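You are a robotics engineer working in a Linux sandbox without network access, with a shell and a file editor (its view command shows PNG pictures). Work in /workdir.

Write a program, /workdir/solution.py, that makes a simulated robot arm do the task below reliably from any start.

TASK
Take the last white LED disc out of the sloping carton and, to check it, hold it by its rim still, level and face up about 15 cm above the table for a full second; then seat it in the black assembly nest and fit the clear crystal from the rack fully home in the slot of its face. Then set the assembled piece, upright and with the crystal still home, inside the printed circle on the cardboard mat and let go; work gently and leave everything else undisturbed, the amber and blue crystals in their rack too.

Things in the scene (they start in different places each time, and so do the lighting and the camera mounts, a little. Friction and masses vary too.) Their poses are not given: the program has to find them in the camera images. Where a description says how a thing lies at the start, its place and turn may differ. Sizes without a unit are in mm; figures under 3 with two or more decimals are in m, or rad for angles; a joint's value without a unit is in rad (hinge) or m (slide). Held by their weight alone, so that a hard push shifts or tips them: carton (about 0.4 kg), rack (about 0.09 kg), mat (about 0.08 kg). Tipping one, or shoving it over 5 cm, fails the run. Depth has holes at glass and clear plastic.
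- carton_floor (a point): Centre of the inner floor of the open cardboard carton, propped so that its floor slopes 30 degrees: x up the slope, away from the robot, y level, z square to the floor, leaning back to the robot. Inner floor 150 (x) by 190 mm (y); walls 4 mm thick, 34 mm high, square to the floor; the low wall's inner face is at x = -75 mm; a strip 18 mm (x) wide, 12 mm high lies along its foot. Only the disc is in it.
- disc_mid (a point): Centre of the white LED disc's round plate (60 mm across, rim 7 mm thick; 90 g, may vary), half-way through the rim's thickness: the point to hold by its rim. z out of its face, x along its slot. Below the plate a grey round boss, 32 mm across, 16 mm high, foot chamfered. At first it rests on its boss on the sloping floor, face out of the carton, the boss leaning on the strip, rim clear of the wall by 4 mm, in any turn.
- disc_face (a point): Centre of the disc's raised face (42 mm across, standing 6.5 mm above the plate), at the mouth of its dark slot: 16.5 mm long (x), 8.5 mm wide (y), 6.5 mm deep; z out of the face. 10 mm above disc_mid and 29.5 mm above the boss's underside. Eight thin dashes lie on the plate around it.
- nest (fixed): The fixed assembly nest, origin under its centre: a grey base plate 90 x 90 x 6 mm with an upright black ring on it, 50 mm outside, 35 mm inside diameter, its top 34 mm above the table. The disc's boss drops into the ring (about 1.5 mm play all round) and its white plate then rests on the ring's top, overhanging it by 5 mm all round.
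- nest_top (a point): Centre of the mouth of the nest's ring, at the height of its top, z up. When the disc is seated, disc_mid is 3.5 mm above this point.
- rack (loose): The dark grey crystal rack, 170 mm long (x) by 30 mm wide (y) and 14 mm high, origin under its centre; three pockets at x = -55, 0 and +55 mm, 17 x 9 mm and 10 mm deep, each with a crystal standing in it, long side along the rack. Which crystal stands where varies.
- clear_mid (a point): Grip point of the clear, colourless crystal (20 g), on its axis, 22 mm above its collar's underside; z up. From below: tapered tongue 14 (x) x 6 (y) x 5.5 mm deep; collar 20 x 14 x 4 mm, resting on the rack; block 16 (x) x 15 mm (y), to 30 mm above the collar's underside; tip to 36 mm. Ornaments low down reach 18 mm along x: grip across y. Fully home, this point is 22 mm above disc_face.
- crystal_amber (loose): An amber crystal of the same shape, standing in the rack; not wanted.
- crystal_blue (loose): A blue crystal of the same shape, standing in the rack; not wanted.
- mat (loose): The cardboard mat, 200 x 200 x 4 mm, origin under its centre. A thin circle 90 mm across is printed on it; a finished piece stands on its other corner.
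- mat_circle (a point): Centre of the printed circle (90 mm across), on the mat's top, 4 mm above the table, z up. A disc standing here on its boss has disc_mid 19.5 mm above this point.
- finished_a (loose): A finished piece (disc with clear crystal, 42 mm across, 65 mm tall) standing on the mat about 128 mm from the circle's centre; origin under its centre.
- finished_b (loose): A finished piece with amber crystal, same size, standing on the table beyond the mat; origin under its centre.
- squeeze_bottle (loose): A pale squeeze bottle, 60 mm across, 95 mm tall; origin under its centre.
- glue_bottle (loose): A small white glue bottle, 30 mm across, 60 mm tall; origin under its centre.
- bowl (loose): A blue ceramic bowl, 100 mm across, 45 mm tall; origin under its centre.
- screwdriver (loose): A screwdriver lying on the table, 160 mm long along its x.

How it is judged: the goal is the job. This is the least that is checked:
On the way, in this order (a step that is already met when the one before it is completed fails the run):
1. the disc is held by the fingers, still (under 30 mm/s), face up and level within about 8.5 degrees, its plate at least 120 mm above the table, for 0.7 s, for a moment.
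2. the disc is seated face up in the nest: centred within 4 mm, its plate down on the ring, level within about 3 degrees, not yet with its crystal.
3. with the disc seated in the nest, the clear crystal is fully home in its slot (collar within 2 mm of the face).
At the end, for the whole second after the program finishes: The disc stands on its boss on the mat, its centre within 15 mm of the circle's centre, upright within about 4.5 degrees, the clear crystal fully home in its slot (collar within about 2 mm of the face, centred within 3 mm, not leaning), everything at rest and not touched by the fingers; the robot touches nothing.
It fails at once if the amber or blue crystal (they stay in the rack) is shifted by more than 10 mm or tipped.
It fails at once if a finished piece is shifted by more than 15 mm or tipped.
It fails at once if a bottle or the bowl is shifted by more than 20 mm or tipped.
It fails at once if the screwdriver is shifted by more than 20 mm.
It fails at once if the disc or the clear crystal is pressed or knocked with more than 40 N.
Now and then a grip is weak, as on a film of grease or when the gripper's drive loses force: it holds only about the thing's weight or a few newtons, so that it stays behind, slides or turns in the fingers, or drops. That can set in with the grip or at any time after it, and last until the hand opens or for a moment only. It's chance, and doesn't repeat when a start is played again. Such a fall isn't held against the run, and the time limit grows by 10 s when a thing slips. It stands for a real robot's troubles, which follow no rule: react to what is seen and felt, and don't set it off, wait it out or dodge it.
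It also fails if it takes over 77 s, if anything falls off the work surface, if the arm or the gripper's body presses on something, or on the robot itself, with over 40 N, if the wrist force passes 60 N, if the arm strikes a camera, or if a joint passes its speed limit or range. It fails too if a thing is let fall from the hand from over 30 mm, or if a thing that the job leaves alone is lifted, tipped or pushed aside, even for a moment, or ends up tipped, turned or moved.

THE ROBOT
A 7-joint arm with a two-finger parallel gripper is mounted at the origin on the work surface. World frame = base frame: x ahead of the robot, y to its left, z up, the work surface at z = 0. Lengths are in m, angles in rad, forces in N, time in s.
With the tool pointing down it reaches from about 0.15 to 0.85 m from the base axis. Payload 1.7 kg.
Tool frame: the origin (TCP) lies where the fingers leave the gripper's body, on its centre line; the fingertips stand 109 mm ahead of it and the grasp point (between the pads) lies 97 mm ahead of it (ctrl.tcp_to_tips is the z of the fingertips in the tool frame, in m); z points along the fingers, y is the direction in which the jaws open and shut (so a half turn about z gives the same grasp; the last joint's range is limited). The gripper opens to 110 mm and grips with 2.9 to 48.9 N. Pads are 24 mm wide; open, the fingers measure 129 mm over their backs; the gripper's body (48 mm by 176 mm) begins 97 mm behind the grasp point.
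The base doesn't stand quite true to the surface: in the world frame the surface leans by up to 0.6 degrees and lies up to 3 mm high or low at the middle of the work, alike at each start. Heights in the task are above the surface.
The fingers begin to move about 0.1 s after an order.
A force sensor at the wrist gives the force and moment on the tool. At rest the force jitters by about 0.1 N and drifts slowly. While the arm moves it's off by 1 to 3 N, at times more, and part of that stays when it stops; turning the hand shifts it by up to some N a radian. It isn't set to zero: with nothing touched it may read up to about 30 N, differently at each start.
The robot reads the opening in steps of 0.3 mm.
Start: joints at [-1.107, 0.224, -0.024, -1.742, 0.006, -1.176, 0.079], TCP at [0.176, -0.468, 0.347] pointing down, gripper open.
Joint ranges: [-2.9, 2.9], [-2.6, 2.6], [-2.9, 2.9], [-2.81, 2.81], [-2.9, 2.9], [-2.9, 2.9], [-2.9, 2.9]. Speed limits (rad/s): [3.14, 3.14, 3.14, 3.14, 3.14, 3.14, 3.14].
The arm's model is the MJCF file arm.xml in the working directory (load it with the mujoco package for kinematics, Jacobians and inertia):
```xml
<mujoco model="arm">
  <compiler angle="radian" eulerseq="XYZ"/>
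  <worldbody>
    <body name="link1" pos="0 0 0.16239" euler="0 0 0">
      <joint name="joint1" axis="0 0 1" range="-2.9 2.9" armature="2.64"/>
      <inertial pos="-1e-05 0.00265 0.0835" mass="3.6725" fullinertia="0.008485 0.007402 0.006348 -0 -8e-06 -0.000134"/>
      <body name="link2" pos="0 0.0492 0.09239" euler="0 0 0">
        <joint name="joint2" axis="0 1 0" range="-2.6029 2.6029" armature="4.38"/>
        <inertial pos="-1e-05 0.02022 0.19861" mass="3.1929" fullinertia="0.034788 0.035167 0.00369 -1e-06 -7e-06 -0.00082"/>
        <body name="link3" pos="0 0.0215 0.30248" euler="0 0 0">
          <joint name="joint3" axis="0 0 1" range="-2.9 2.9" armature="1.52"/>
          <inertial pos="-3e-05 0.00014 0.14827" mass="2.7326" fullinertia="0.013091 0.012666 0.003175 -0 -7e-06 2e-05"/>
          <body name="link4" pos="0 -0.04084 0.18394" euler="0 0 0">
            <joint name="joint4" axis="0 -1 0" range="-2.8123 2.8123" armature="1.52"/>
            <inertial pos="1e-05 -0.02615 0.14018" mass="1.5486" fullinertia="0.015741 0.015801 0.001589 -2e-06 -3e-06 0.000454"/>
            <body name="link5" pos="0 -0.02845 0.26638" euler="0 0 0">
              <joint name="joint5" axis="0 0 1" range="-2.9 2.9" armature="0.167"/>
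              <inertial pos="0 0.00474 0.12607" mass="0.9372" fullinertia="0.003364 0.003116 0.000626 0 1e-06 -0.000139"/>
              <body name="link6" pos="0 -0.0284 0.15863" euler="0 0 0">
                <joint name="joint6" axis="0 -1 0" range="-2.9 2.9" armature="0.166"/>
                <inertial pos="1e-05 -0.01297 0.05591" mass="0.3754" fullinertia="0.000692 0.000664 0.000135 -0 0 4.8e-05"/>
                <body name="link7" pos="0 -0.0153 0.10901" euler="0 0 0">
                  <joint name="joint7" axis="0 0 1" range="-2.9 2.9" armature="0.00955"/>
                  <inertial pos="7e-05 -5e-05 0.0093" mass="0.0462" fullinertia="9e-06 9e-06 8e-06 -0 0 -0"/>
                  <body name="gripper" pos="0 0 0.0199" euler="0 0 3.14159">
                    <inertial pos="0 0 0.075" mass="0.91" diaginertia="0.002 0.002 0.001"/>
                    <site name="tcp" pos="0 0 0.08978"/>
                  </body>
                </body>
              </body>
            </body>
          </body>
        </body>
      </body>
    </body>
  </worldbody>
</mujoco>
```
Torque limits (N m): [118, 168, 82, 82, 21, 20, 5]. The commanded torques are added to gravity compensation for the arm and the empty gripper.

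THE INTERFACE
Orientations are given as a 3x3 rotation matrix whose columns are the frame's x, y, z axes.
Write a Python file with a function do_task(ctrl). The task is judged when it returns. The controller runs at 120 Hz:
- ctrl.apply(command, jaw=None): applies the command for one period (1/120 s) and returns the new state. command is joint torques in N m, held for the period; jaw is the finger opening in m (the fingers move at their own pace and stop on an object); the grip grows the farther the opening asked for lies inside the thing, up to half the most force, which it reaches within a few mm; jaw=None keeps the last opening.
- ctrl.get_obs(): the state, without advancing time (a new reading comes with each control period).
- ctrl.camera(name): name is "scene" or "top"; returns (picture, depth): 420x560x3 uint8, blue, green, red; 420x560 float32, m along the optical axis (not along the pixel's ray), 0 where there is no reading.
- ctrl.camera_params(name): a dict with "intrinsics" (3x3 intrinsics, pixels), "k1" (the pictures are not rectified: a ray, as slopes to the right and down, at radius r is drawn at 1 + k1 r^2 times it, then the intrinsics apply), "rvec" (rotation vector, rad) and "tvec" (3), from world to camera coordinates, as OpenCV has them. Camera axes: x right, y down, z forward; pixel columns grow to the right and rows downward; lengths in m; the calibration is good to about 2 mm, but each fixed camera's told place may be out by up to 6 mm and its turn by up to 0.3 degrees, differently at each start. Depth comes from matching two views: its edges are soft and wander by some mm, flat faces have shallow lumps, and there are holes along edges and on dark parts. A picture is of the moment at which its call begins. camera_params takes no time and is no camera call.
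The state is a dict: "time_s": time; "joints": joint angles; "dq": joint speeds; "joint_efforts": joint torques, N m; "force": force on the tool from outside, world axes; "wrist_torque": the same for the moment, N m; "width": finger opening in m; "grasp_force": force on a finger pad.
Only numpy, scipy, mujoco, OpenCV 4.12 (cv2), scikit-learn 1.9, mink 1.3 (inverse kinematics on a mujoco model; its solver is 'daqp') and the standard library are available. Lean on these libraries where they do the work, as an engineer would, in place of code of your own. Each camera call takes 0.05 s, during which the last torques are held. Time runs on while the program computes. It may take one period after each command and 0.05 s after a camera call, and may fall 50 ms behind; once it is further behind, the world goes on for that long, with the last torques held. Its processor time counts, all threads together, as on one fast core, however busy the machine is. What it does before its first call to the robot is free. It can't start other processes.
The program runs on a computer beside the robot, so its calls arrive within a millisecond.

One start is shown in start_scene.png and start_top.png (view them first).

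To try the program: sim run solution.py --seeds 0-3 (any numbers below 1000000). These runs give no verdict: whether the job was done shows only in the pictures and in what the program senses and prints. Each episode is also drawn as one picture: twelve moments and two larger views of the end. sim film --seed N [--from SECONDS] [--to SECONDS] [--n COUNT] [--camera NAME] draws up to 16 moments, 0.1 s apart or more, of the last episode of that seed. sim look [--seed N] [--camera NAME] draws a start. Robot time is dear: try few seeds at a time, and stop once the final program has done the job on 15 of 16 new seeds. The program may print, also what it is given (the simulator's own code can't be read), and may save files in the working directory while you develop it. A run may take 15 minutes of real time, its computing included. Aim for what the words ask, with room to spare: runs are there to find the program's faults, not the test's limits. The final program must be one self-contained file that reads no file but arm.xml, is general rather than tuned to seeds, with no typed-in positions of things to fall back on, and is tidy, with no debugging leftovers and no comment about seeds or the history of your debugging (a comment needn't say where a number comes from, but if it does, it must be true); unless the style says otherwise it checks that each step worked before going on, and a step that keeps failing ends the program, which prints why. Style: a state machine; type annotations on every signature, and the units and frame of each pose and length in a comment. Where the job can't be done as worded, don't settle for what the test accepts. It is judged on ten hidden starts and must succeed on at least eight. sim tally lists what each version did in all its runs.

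View /workdir/start_scene.png

View /workdir/start_top.png

```bash
cd /workdir; ls -la; cat arm.xml | head -5; sim --help; sim run --help; sim look --help; sim film --help; nproc; python -V
```

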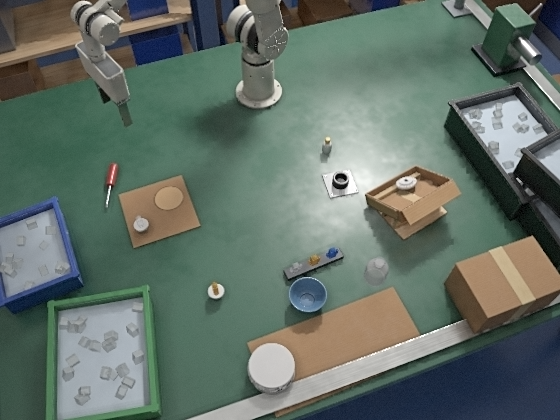

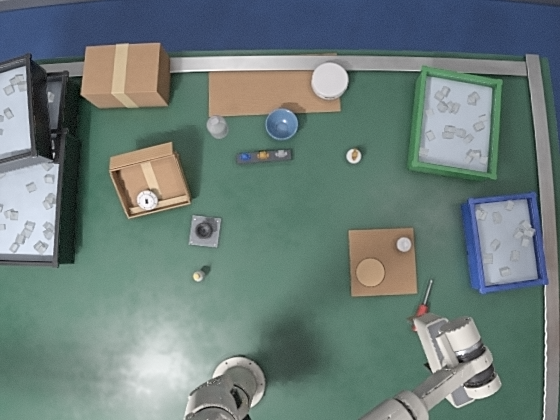

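```text
total 680
drwxr-xr-x  3 agent agent   4096 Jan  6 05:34 .
drwxr-xr-x 23 root  root    4096 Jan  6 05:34 ..
-rw-r--r--  1 agent agent   2395 Jan  1  1970 arm.xml
drwxr-xr-x  2 agent agent   4096 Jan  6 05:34 pics
-rw-r--r--  1 agent agent 341753 Jan  1  1970 start_scene.png
-rw-r--r--  1 agent agent 334529 Jan  1  1970 start_top.png
<mujoco model="arm">
  <compiler angle="radian" eulerseq="XYZ"/>
  <worldbody>
    <body name="link1" pos="0 0 0.16239" euler="0 0 0">
      <joint name="joint1" axis="0 0 1" range="-2.9 2.9" armature="2.64"/>
usage: sim [-h] {run,look,film,tally} ...

positional arguments:
  {run,look,film,tally}

options:
  -h, --help            show this help message and exit
usage: sim run [-h] [--seeds SEEDS] [--film] program

positional arguments:
  program

options:
  -h, --help     show this help message and exit
  --seeds SEEDS
  --film
usage: sim look [-h] [--seed SEED] [--camera CAMERA]

options:
  -h, --help       show this help message and exit
  --seed SEED
  --camera CAMERA
usage: sim film [-h] [--seed SEED] [--from START] [--to STOP] [--n N]
                [--camera CAMERA]

options:
  -h, --help       show this help message and exit
  --seed SEED
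  --from START
  --to STOP
  --n N
  --camera CAMERA
4
Python 3.13.15
```

```bash
cd /workdir; mkdir -p data; cat > grab.py <<'E'
import numpy as np, pickle, time, os
def do_task(ctrl):
    o=ctrl.get_obs(); q0=np.array(o['joints'])
    d={'obs':o,'tips':ctrl.tcp_to_tips}
    for n in ('scene','top'):
        d[n+'_p']=ctrl.camera_params(n)
        d[n]=[ctrl.camera(n) for _ in range(5)]
    k=len(os.listdir('data'))
    pickle.dump(d,open(f'data/g{time.time():.3f}.pkl','wb'))
    print(o, d['tips'], d['scene_p'], d['top_p'], [a for a in dir(ctrl) if a[0]!='_'])
E
time sim run grab.py --seeds 0-0; ls data pics; sim look --seed 1
```

```text
seed 0: ran (1.8 s)
  peaks (forces smoothed over 0.04 s; joint_speed as a share of its limit): {'wrist_N': 0.02, 'joint_speed': 0.0}
  printed:
    {'time_s': 0.0, 'joints': array([-1.10730361,  0.2242642 , -0.02383638, -1.74297836,  0.00580258,
           -1.17578533,  0.07921567]), 'dq': array([-2.39978757e-03, -9.94886300e-04, -1.97854110e-03, -7.88197927e-05,
            1.12609554e-03,  3.67543069e-03,  3.62018754e-04]), 'joint_efforts': array([-1.10820897e-01, -1.83058343e+01, -7.67985326e-01,  1.04609432e+01,
           -4.79931709e-01,  3.69879473e-02,  4.08656514e-03]), 'force': array([  4.69050672,   8.88787278, -14.87906705]), 'wrist_torque': array([ 0.2887033 , -0.01893674,  0.07752872]), 'grasp_force': 0.0, 'width': 0.11026} 0.1087 {'intrinsics': array([[532.46054191,   0.        , 270.61098454],
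           [  0.        , 532.46054191, 213.67713931],
           [  0.        ,   0.        ,   1.        ]]), 'k1': -0.1026693165189502, 'rvec': array([ 2.13080538,  1.54233801, -0.44438099]), 'tvec': array([-0.02533795, -0.40664422,  1.84681898])} {'intrinsics': array([[393.77889234,   0.        , 285.40699431],
           [  0.        , 393.77889234, 207.56194389],
           [  0.        ,   0.        ,   1.        ]]), 'k1': -0.11517873129559549, 'rvec': array([ 2.15576669, -2.17241301,  0.10777901]), 'tvec': array([-0.15574609,  0.52639935,  1.15153157])} ['Unreachable', 'apply', 'camera', 'camera_params', 'get_obs', 'tcp_to_tips']
1 run
data:
g1799214707.638.pkl

pics:
picture: /workdir/pics/look_1.png

real	0m3.737s
user	0m0.021s
sys	0m0.004s
```

```bash
cd /workdir; sed -i 's/^    print.*//' grab.py; sim run grab.py --seeds 1-11 | grep seed; ls data pics; cat > v1.py <<'E'
import pickle,glob,cv2,numpy as np
fs=sorted(glob.glob('data/g*.pkl'))
D=[pickle.load(open(f,'rb')) for f in fs]
for n in ('top','scene'):
    im=[d[n][0][0] for d in D]
    cv2.imwrite(f'pics/all_{n}.png',np.vstack([np.hstack(im[i:i+3]) for i in range(0,12,3)]))
for d in D:
    for n in ('top','scene'):
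        p=d[n+'_p'];R=cv2.Rodrigues(p['rvec'])[0];print(n,(-R.T@p['tvec']).round(3),p['intrinsics'][0,0].round(),round(p['k1'],3),end='  ')
    print()
E
python v1.py
```

View /workdir/pics/all_top.png

View /workdir/pics/all_scene.png

```text
seed 1: ran (1.8 s)
seed 2: ran (1.8 s)
seed 3: ran (1.8 s)
seed 4: ran (1.8 s)
seed 5: ran (1.8 s)
seed 6: ran (1.8 s)
seed 7: ran (1.8 s)
seed 8: ran (1.8 s)
seed 9: ran (1.8 s)
seed 10: ran (1.8 s)
seed 11: ran (1.8 s)
data:
g1799214707.638.pkl
g1799214963.420.pkl
g1799214963.735.pkl
g1799214963.741.pkl
g1799214963.756.pkl
g1799214968.465.pkl
g1799214968.778.pkl
g1799214968.782.pkl
g1799214968.789.pkl
g1799214972.882.pkl
g1799214973.154.pkl
g1799214973.159.pkl

pics:
look_1.png
top [ 0.401 -0.167  1.2  ] 394.0 -0.115  scene [ 1.284 -0.418  1.325] 532.0 -0.103  
top [ 0.383 -0.156  1.221] 394.0 -0.115  scene [ 1.286 -0.439  1.286] 532.0 -0.103  
top [ 0.384 -0.169  1.224] 394.0 -0.115  scene [ 1.3   -0.402  1.311] 532.0 -0.103  
top [ 0.395 -0.139  1.226] 394.0 -0.115  scene [ 1.303 -0.412  1.31 ] 532.0 -0.103  
top [ 0.408 -0.156  1.227] 394.0 -0.115  scene [ 1.302 -0.427  1.312] 532.0 -0.103  
top [ 0.393 -0.144  1.212] 394.0 -0.115  scene [ 1.29 -0.43  1.31] 532.0 -0.103  
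top [ 0.38  -0.166  1.205] 394.0 -0.115  scene [ 1.278 -0.435  1.285] 532.0 -0.103  
top [ 0.42  -0.17   1.214] 394.0 -0.115  scene [ 1.285 -0.424  1.317] 532.0 -0.103  
top [ 0.415 -0.148  1.217] 394.0 -0.115  scene [ 1.317 -0.418  1.285] 532.0 -0.103  
top [ 0.394 -0.157  1.225] 394.0 -0.115  scene [ 1.291 -0.411  1.297] 532.0 -0.103  
top [ 0.39  -0.165  1.231] 394.0 -0.115  scene [ 1.278 -0.401  1.31 ] 532.0 -0.103  
top [ 0.42  -0.166  1.231] 394.0 -0.115  scene [ 1.287 -0.413  1.309] 532.0 -0.103
```

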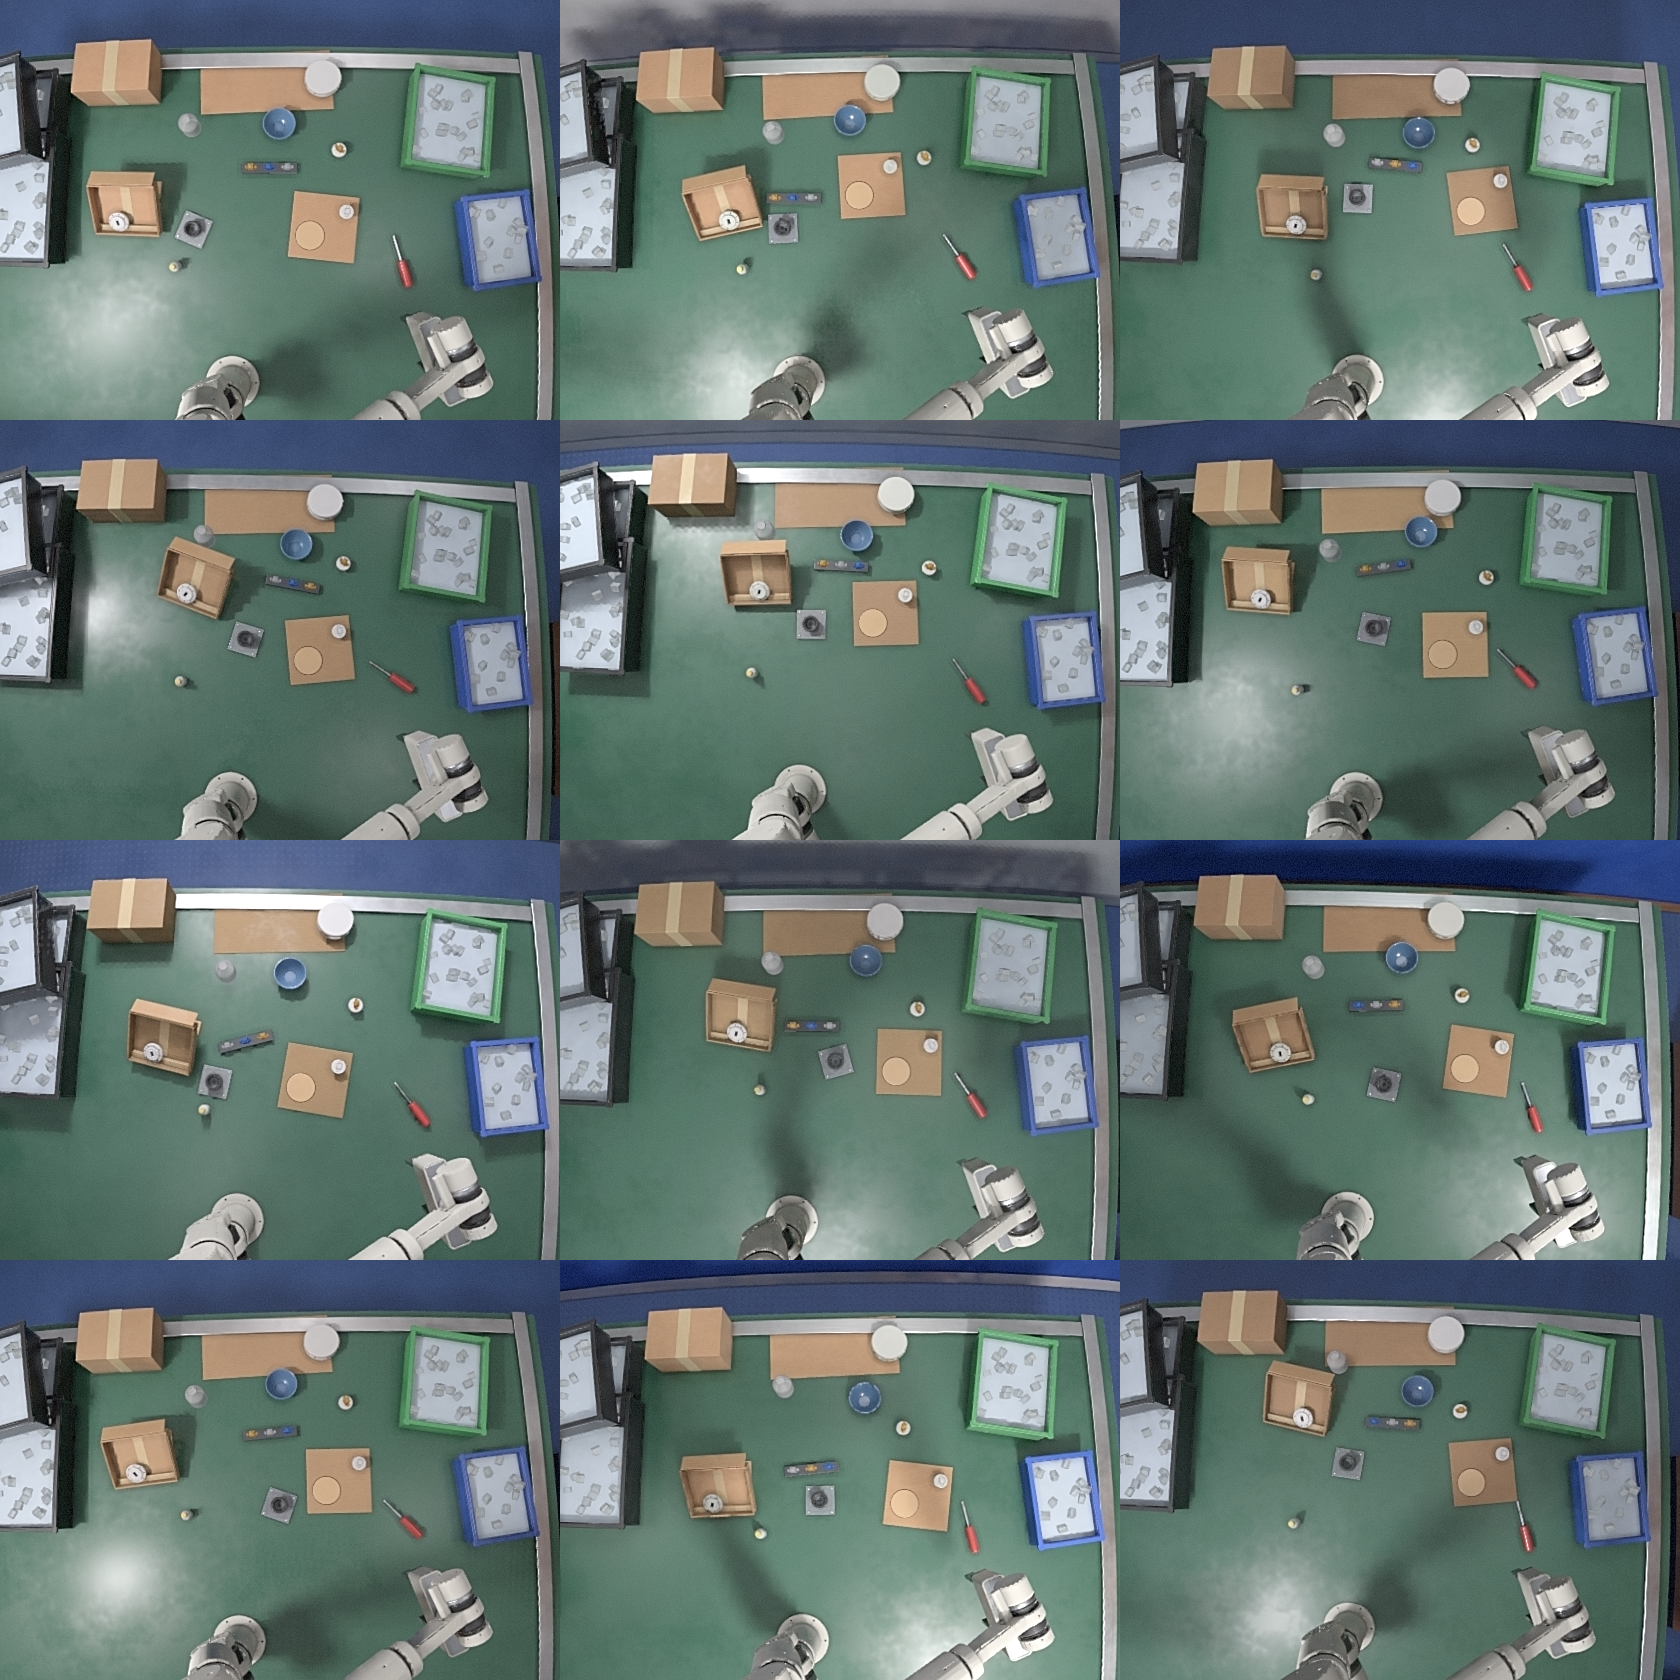

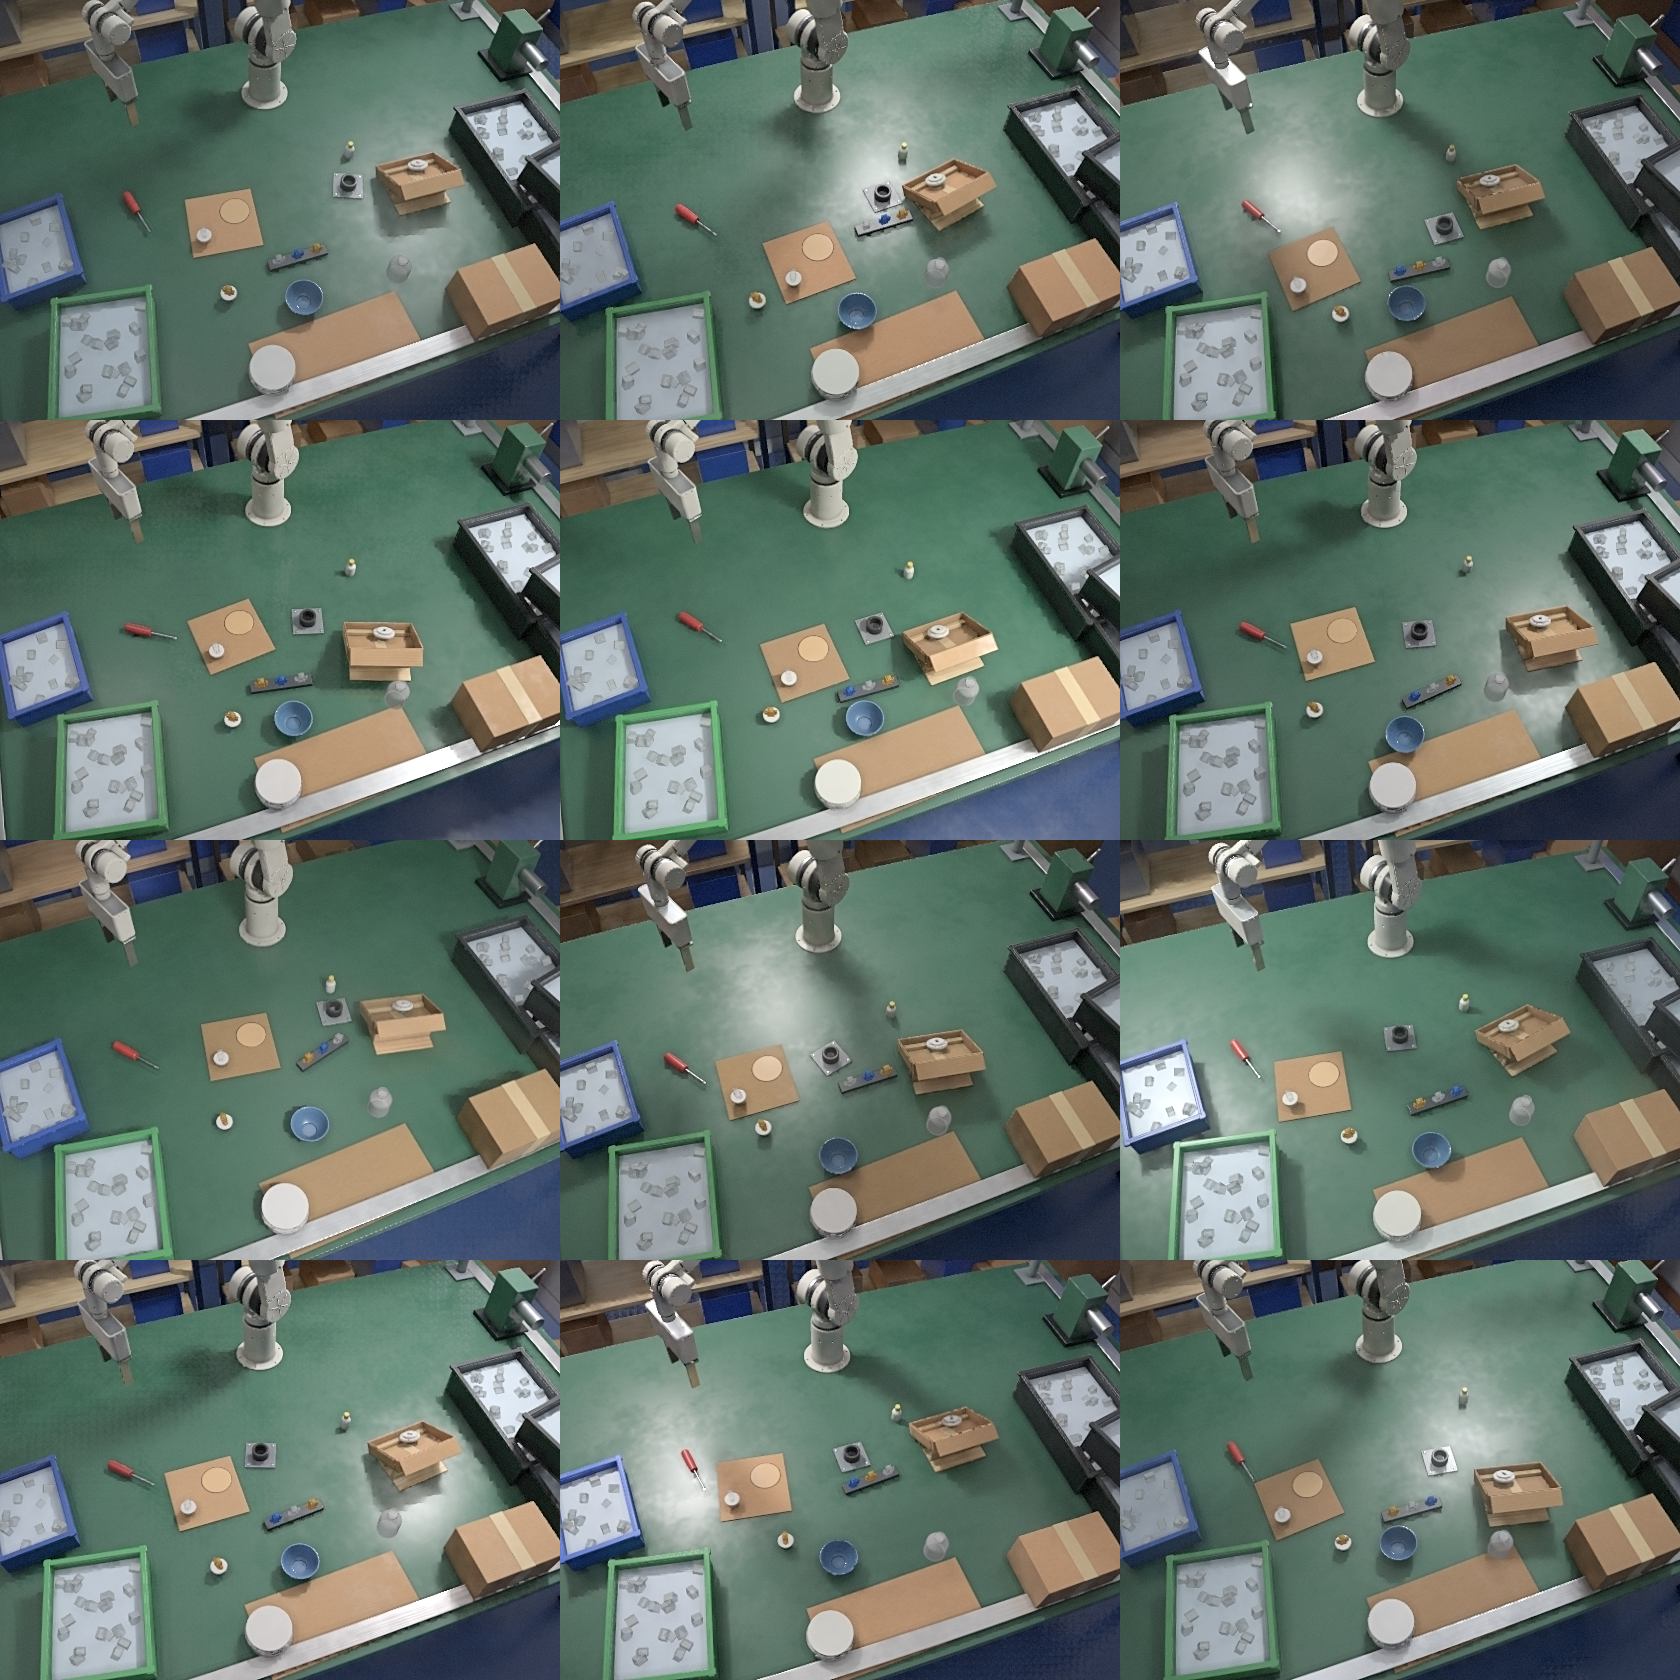

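```bash
cd /workdir; cat > vc.py <<'E'
import pickle,glob,cv2,numpy as np
fs=sorted(glob.glob('data/g*.pkl'))
D=[pickle.load(open(f,'rb')) for f in fs]
def cloud(p,depth):
    K=p['intrinsics'];R=cv2.Rodrigues(p['rvec'])[0]
    u,v=np.meshgrid(np.arange(560.),np.arange(420.))
    xy=cv2.undistortPointsIter(np.stack([u,v],-1).reshape(-1,1,2),K,np.array([p['k1'],0,0,0]),None,None,(3,30,1e-9)).reshape(420,560,2)
    P=np.dstack([xy,np.ones((420,560))])*depth[...,None]
    return (P-p['tvec'])@R
def avg(fr):
    im=np.mean([f[0] for f in fr],0); ds=np.array([f[1] for f in fr]); n=(ds>0).sum(0)
    return im,ds.sum(0)/np.maximum(n,1)
E
cat > v2.py <<'E'
from vc import *
for d in D:
  for n in ('top','scene'):
    im,de=avg(d[n]);P=cloud(d[n+'_p'],de)
    m=(de>0)&(abs(P[...,2])<.02)&(P[...,0]>.15)&(P[...,0]<.8)&(abs(P[...,1])<.5)
    Q=P[m]
    k=np.ones(len(Q),bool)
    for i in range(6):
        A=np.c_[Q[:,0]-.5,Q[:,1],np.ones(len(Q))];c=np.linalg.lstsq(A[k],Q[k,2],rcond=None)[0];r=Q[:,2]-A@c;k=abs(r)<2.5*r[k].std()
    print(n,(c*1000).round(1),(r[k].std()*1000).round(2),end='   ')
  print()
d=D[0]
print(np.std([f[0].astype(float) for f in d['top']],0).mean(), np.median(np.std([f[1] for f in d['top']],0)))
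im,de=avg(d['top']);P=cloud(d['top_p'],de)
h=cv2.applyColorMap(np.clip((P[...,2]+.015)/.08*255,0,255).astype(np.uint8),cv2.COLORMAP_TURBO);h[de==0]=0
s=(slice(140,275),slice(75,375))
cv2.imwrite('pics/a.png',cv2.resize(np.vstack([im.astype(np.uint8)[s],h[s]]),None,fx=6,fy=6,interpolation=cv2.INTER_NEAREST))
E
python v2.py
```

View /workdir/pics/a.png

```text
top [-0.   9.8  5.1] 1.84   scene [-4.7  9.5 15.7] 2.55   
top [-0.1 13.2 -3. ] 1.93   scene [ 1.7 10.3 -0.8] 2.69   
top [-1.1  7.1  5.8] 1.92   scene [-2.2  8.4 10.6] 3.08   
top [3.8 8.7 4. ] 1.99   scene [ 2.2 13.2  2.9] 3.0   
top [0.6 4.3 2.4] 1.91   scene [2.5 5.1 0.5] 2.96   
top [0.5 8.6 5.9] 1.85   scene [-1.6  6.   7.3] 2.96   
top [3.9 7.7 4.3] 1.8   scene [-3.   9.1  3.3] 2.87   
top [1.5 3.6 1.8] 1.89   scene [1.7 7.5 5. ] 2.91   
top [0.4 8.3 6.7] 1.91   scene [ 4.2  2.6 -1.6] 2.82   
top [ 1.5  7.7 -2.7] 1.94   scene [ 2.6 11.2 -2.1] 2.92   
top [-3.   7.2 -2.1] 2.02   scene [-4.9  6.4  6.2] 2.8   
top [-0.5 11.8 -5.1] 2.02   scene [4.8 9.7 5.4] 2.92   
1.8810522872481026 0.0023010923
```

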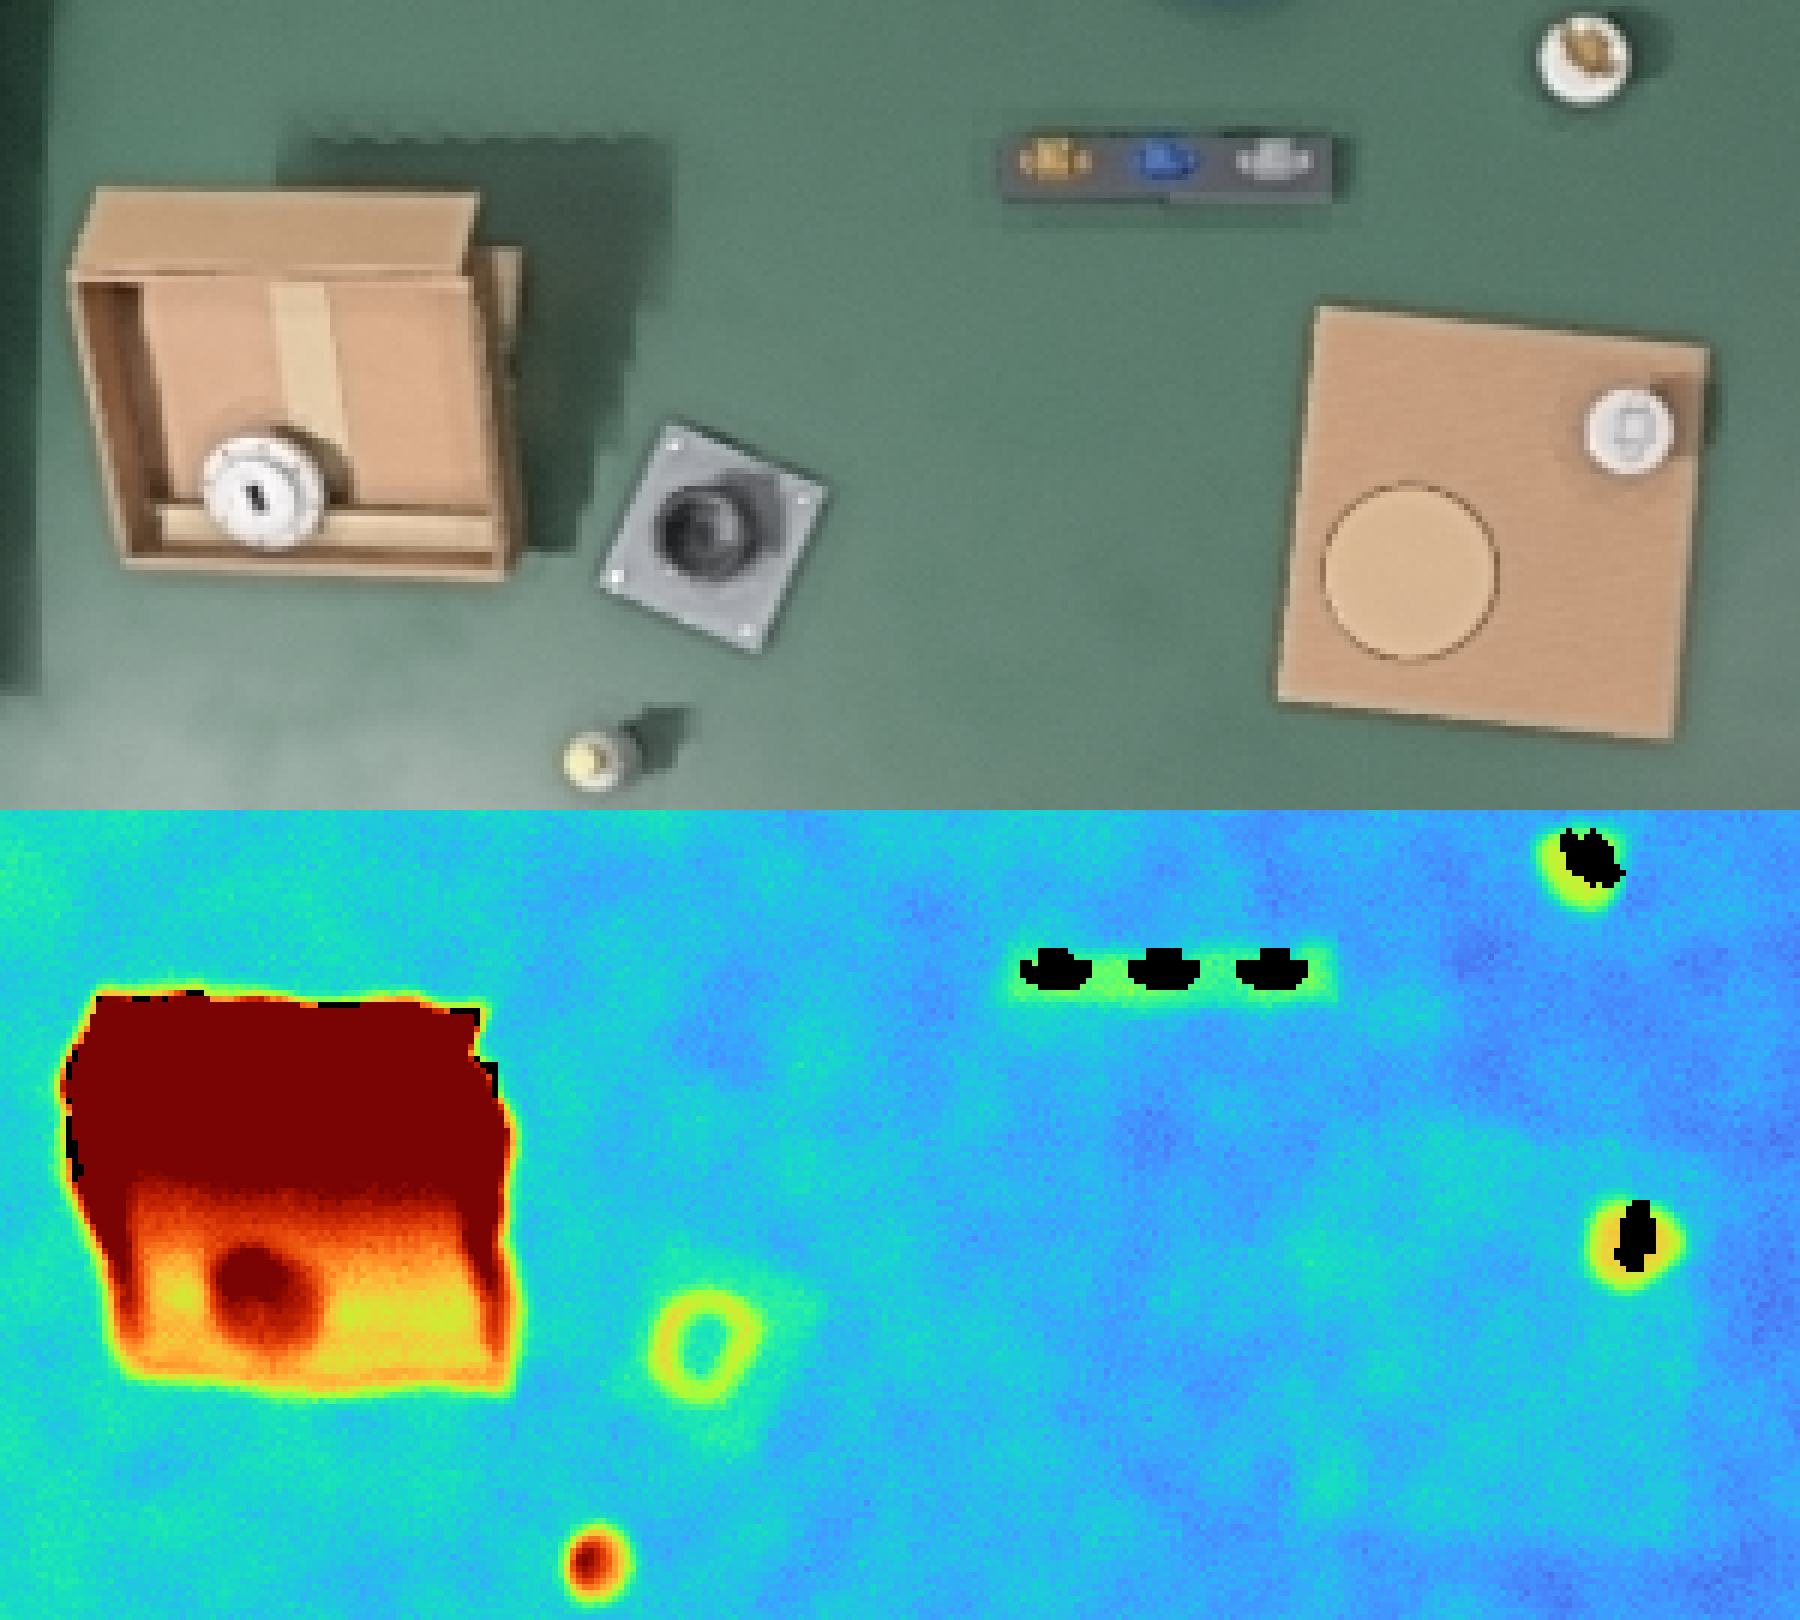

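```bash
cd /workdir; cat > t1.py <<'E'
import numpy as np, mujoco, mink, pickle, cv2, time
from scipy.spatial.transform import Rotation as Ro
m=mujoco.MjModel.from_xml_path('arm.xml'); d=mujoco.MjData(m)
cfg=mink.Configuration(m); ft=mink.FrameTask('tcp','site',1.,.3); pt=mink.PostureTask(m,np.array([0,0,1,0,0,0,0])*1e-3)
def down(y): return Ro.from_euler('z',y).as_matrix()@np.diag([1.,-1,-1])
def do_task(c):
    o=c.get_obs(); cfg.update(o['joints']); pt.set_target(o['joints']); L=[]; S=dict(o=o,v=np.zeros(7),I=np.zeros(7))
    T=cfg.get_transform_frame_to_world('tcp','site'); S['p']=T.translation(); S['R']=T.rotation().as_matrix(); print(S['R'])
    def step(p,R,jaw=None):
        t0=time.process_time()
        ft.set_target(mink.SE3.from_rotation_and_translation(mink.SO3.from_matrix(R),p)); q0=cfg.q
        v=mink.solve_ik(cfg,[ft,pt],1/120,'daqp',damping=1e-5); cfg.integrate_inplace(v,1/120)
        a=(v-S['v'])*120; vm=(v+S['v'])/2; S['v']=v; o=S['o']
        d.qpos[:]=o['joints']; d.qvel[:]=0; mujoco.mj_forward(m,d); g=d.qfrc_bias.copy(); d.qvel[:]=vm; mujoco.mj_forward(m,d)
        M=np.zeros((7,7))
        for i in range(7): mujoco.mj_mulM(m,d,M[i],np.eye(7)[i])
        e=q0-o['joints']; w=30
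        S['I']+=M@(e*w*w*5/120)
        tau=M@(a+w*w*e+1.6*w*(vm-o['dq']))+d.qfrc_bias-g+S['I']
        dt=time.process_time()-t0
        S['o']=c.apply(tau,jaw); S['p']=p; S['R']=R
        L.append(dict(o,qr=q0,vr=vm,tau=tau,g=g,ff=M@a+d.qfrc_bias-g,p=d.site_xpos[0].copy(),pr=p,R=R,cpu=dt,M=np.diag(M)))
    def move(p,R,T,jaw=None):
        p0,R0=S['p'],S['R']; r=Ro.from_matrix(R@R0.T).as_rotvec(); n=int(T*120)
        for i in range(1,n+1):
            s=i/n; s=s**3*(10-15*s+6*s*s); step(p0+s*(np.array(p)-p0),Ro.from_rotvec(s*r).as_matrix()@R0,jaw)
    def hold(T,jaw=None): move(S['p'],S['R'],T,jaw)
    y0=np.arctan2(S['R'][1,0],S['R'][0,0])+1.19
    hold(.3); move([.35,-.1,.25],down(y0),2); hold(1.5,0.0); hold(1.5,.08)
    move([.35,-.1,.16],down(y0),1); hold(.5)
    ims=[c.camera('scene')[0],c.camera('top')[0]]
    hold(.3);move([.355,-.1,.16],down(y0),1);move([.355,-.095,.16],down(y0),1);move([.355,-.095,.15],down(y0),1); hold(.5)
    move([.355,-.095,.15],down(y0+1.5),1.2);hold(.6)
    ims+=[c.camera('scene')[0],c.camera('top')[0]]
    pickle.dump((L,ims),open('t1.pkl','wb'))
E
sim run t1.py --seeds 0; cat > p1.py <<'E'
import pickle,numpy as np,cv2
L,ims=pickle.load(open('t1.pkl','rb'));G=lambda k:np.array([l[k] for l in L])
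from pl import plot
t=G('time_s');print(G('cpu').mean(),G('M')[-1])
plot(t,[('e mrad',(G('qr')-G('joints'))*1e3),('fb',(G('tau')-G('ff'))[:,:4]),('fb567',(G('tau')-G('ff'))[:,4:]),('vr',G('vr')),('perr',(np.roll(G('pr'),1,0)-G('p')).clip(-.004,.004)*1e3),('F',G('force')-G('force')[0]),('T',G('wrist_torque')-G('wrist_torque')[0]),('w',G('width'))])
cv2.imwrite('pics/b.png',cv2.resize(np.vstack([np.hstack([ims[0][40:240,180:380],ims[1][150:350,170:370]]),np.hstack([ims[2][40:240,180:380],ims[3][150:350,170:370]])]),None,fx=3.5,fy=3.5,interpolation=cv2.INTER_CUBIC))
print(G('joints')[5:30].std(0),G('dq')[5:30].std(0))
E
python -c "import matplotlib" ; cat > pl.py <<'E'
import numpy as np,cv2
C=[(0,0,220),(0,160,0),(220,0,0),(0,170,200),(200,0,200),(180,180,0),(0,0,0)]
def plot(t,rows,f='pics/a.png',W=1500,H=170):
    out=[]
    for n,y in rows:
        y=np.array(y,float).reshape(len(t),-1);im=np.full((H,W,3),255,np.uint8);lo,hi=y.min(),y.max()+1e-9
        X=lambda t:(t-t0)/(t1-t0)*(W-70)+65;t0,t1=t[0],t[-1];Y=lambda y:H-12-(y-lo)/(hi-lo)*(H-24)
        for s in range(int(t0)+1,int(t1)+1):
            cv2.line(im,(int(X(s)),0),(int(X(s)),H),(225,)*3);cv2.putText(im,str(s),(int(X(s)),H-2),0,.35,(0,0,0))
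        if lo<0<hi:cv2.line(im,(65,int(Y(0))),(W,int(Y(0))),(190,)*3)
        for k in range(y.shape[1]):cv2.polylines(im,[np.c_[X(t),Y(y[:,k])].astype(np.int32)],False,C[k],1,cv2.LINE_AA)
        for s,yy in((f'{hi:.4g}',14),(n,H//2),(f'{lo:.4g}',H-10)):cv2.putText(im,s,(1,yy),0,.45,(0,0,0))
        im[-1]=0;out.append(im)
    cv2.imwrite(f,np.vstack(out))
E
python p1.py
```

View /workdir/pics/a.png

View /workdir/pics/b.png

```text
seed 0: ran (13.9 s)
  peaks (forces smoothed over 0.04 s; joint_speed as a share of its limit): {'wrist_N': 0.6, 'joint_speed': 0.74}
  printed:
    [[ 3.51150315e-01 -9.36318948e-01 -5.32852619e-04]
     [-9.36318101e-01 -3.51150715e-01  1.26078658e-03]
     [-1.36760994e-03  5.61939463e-05 -9.99999063e-01]]
seed 0 drawn, picture: /workdir/pics/film_13_0.png
1 run
7.375287634408533e-05 [3.10493004 5.70633982 1.84235575 2.1470063  0.18379116 0.2083303
 0.010558  ]
[1.01637500e-05 9.79913302e-06 8.74727915e-06 6.47955271e-06
 7.77534184e-06 7.04229624e-06 7.47557861e-06] [0.0013915  0.00116385 0.00112662 0.00100544 0.0007868  0.00102109
 0.00109854]
Traceback (most recent call last):
  File "<string>", line 1, in <module>
    import matplotlib
ModuleNotFoundError: No module named 'matplotlib'
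```

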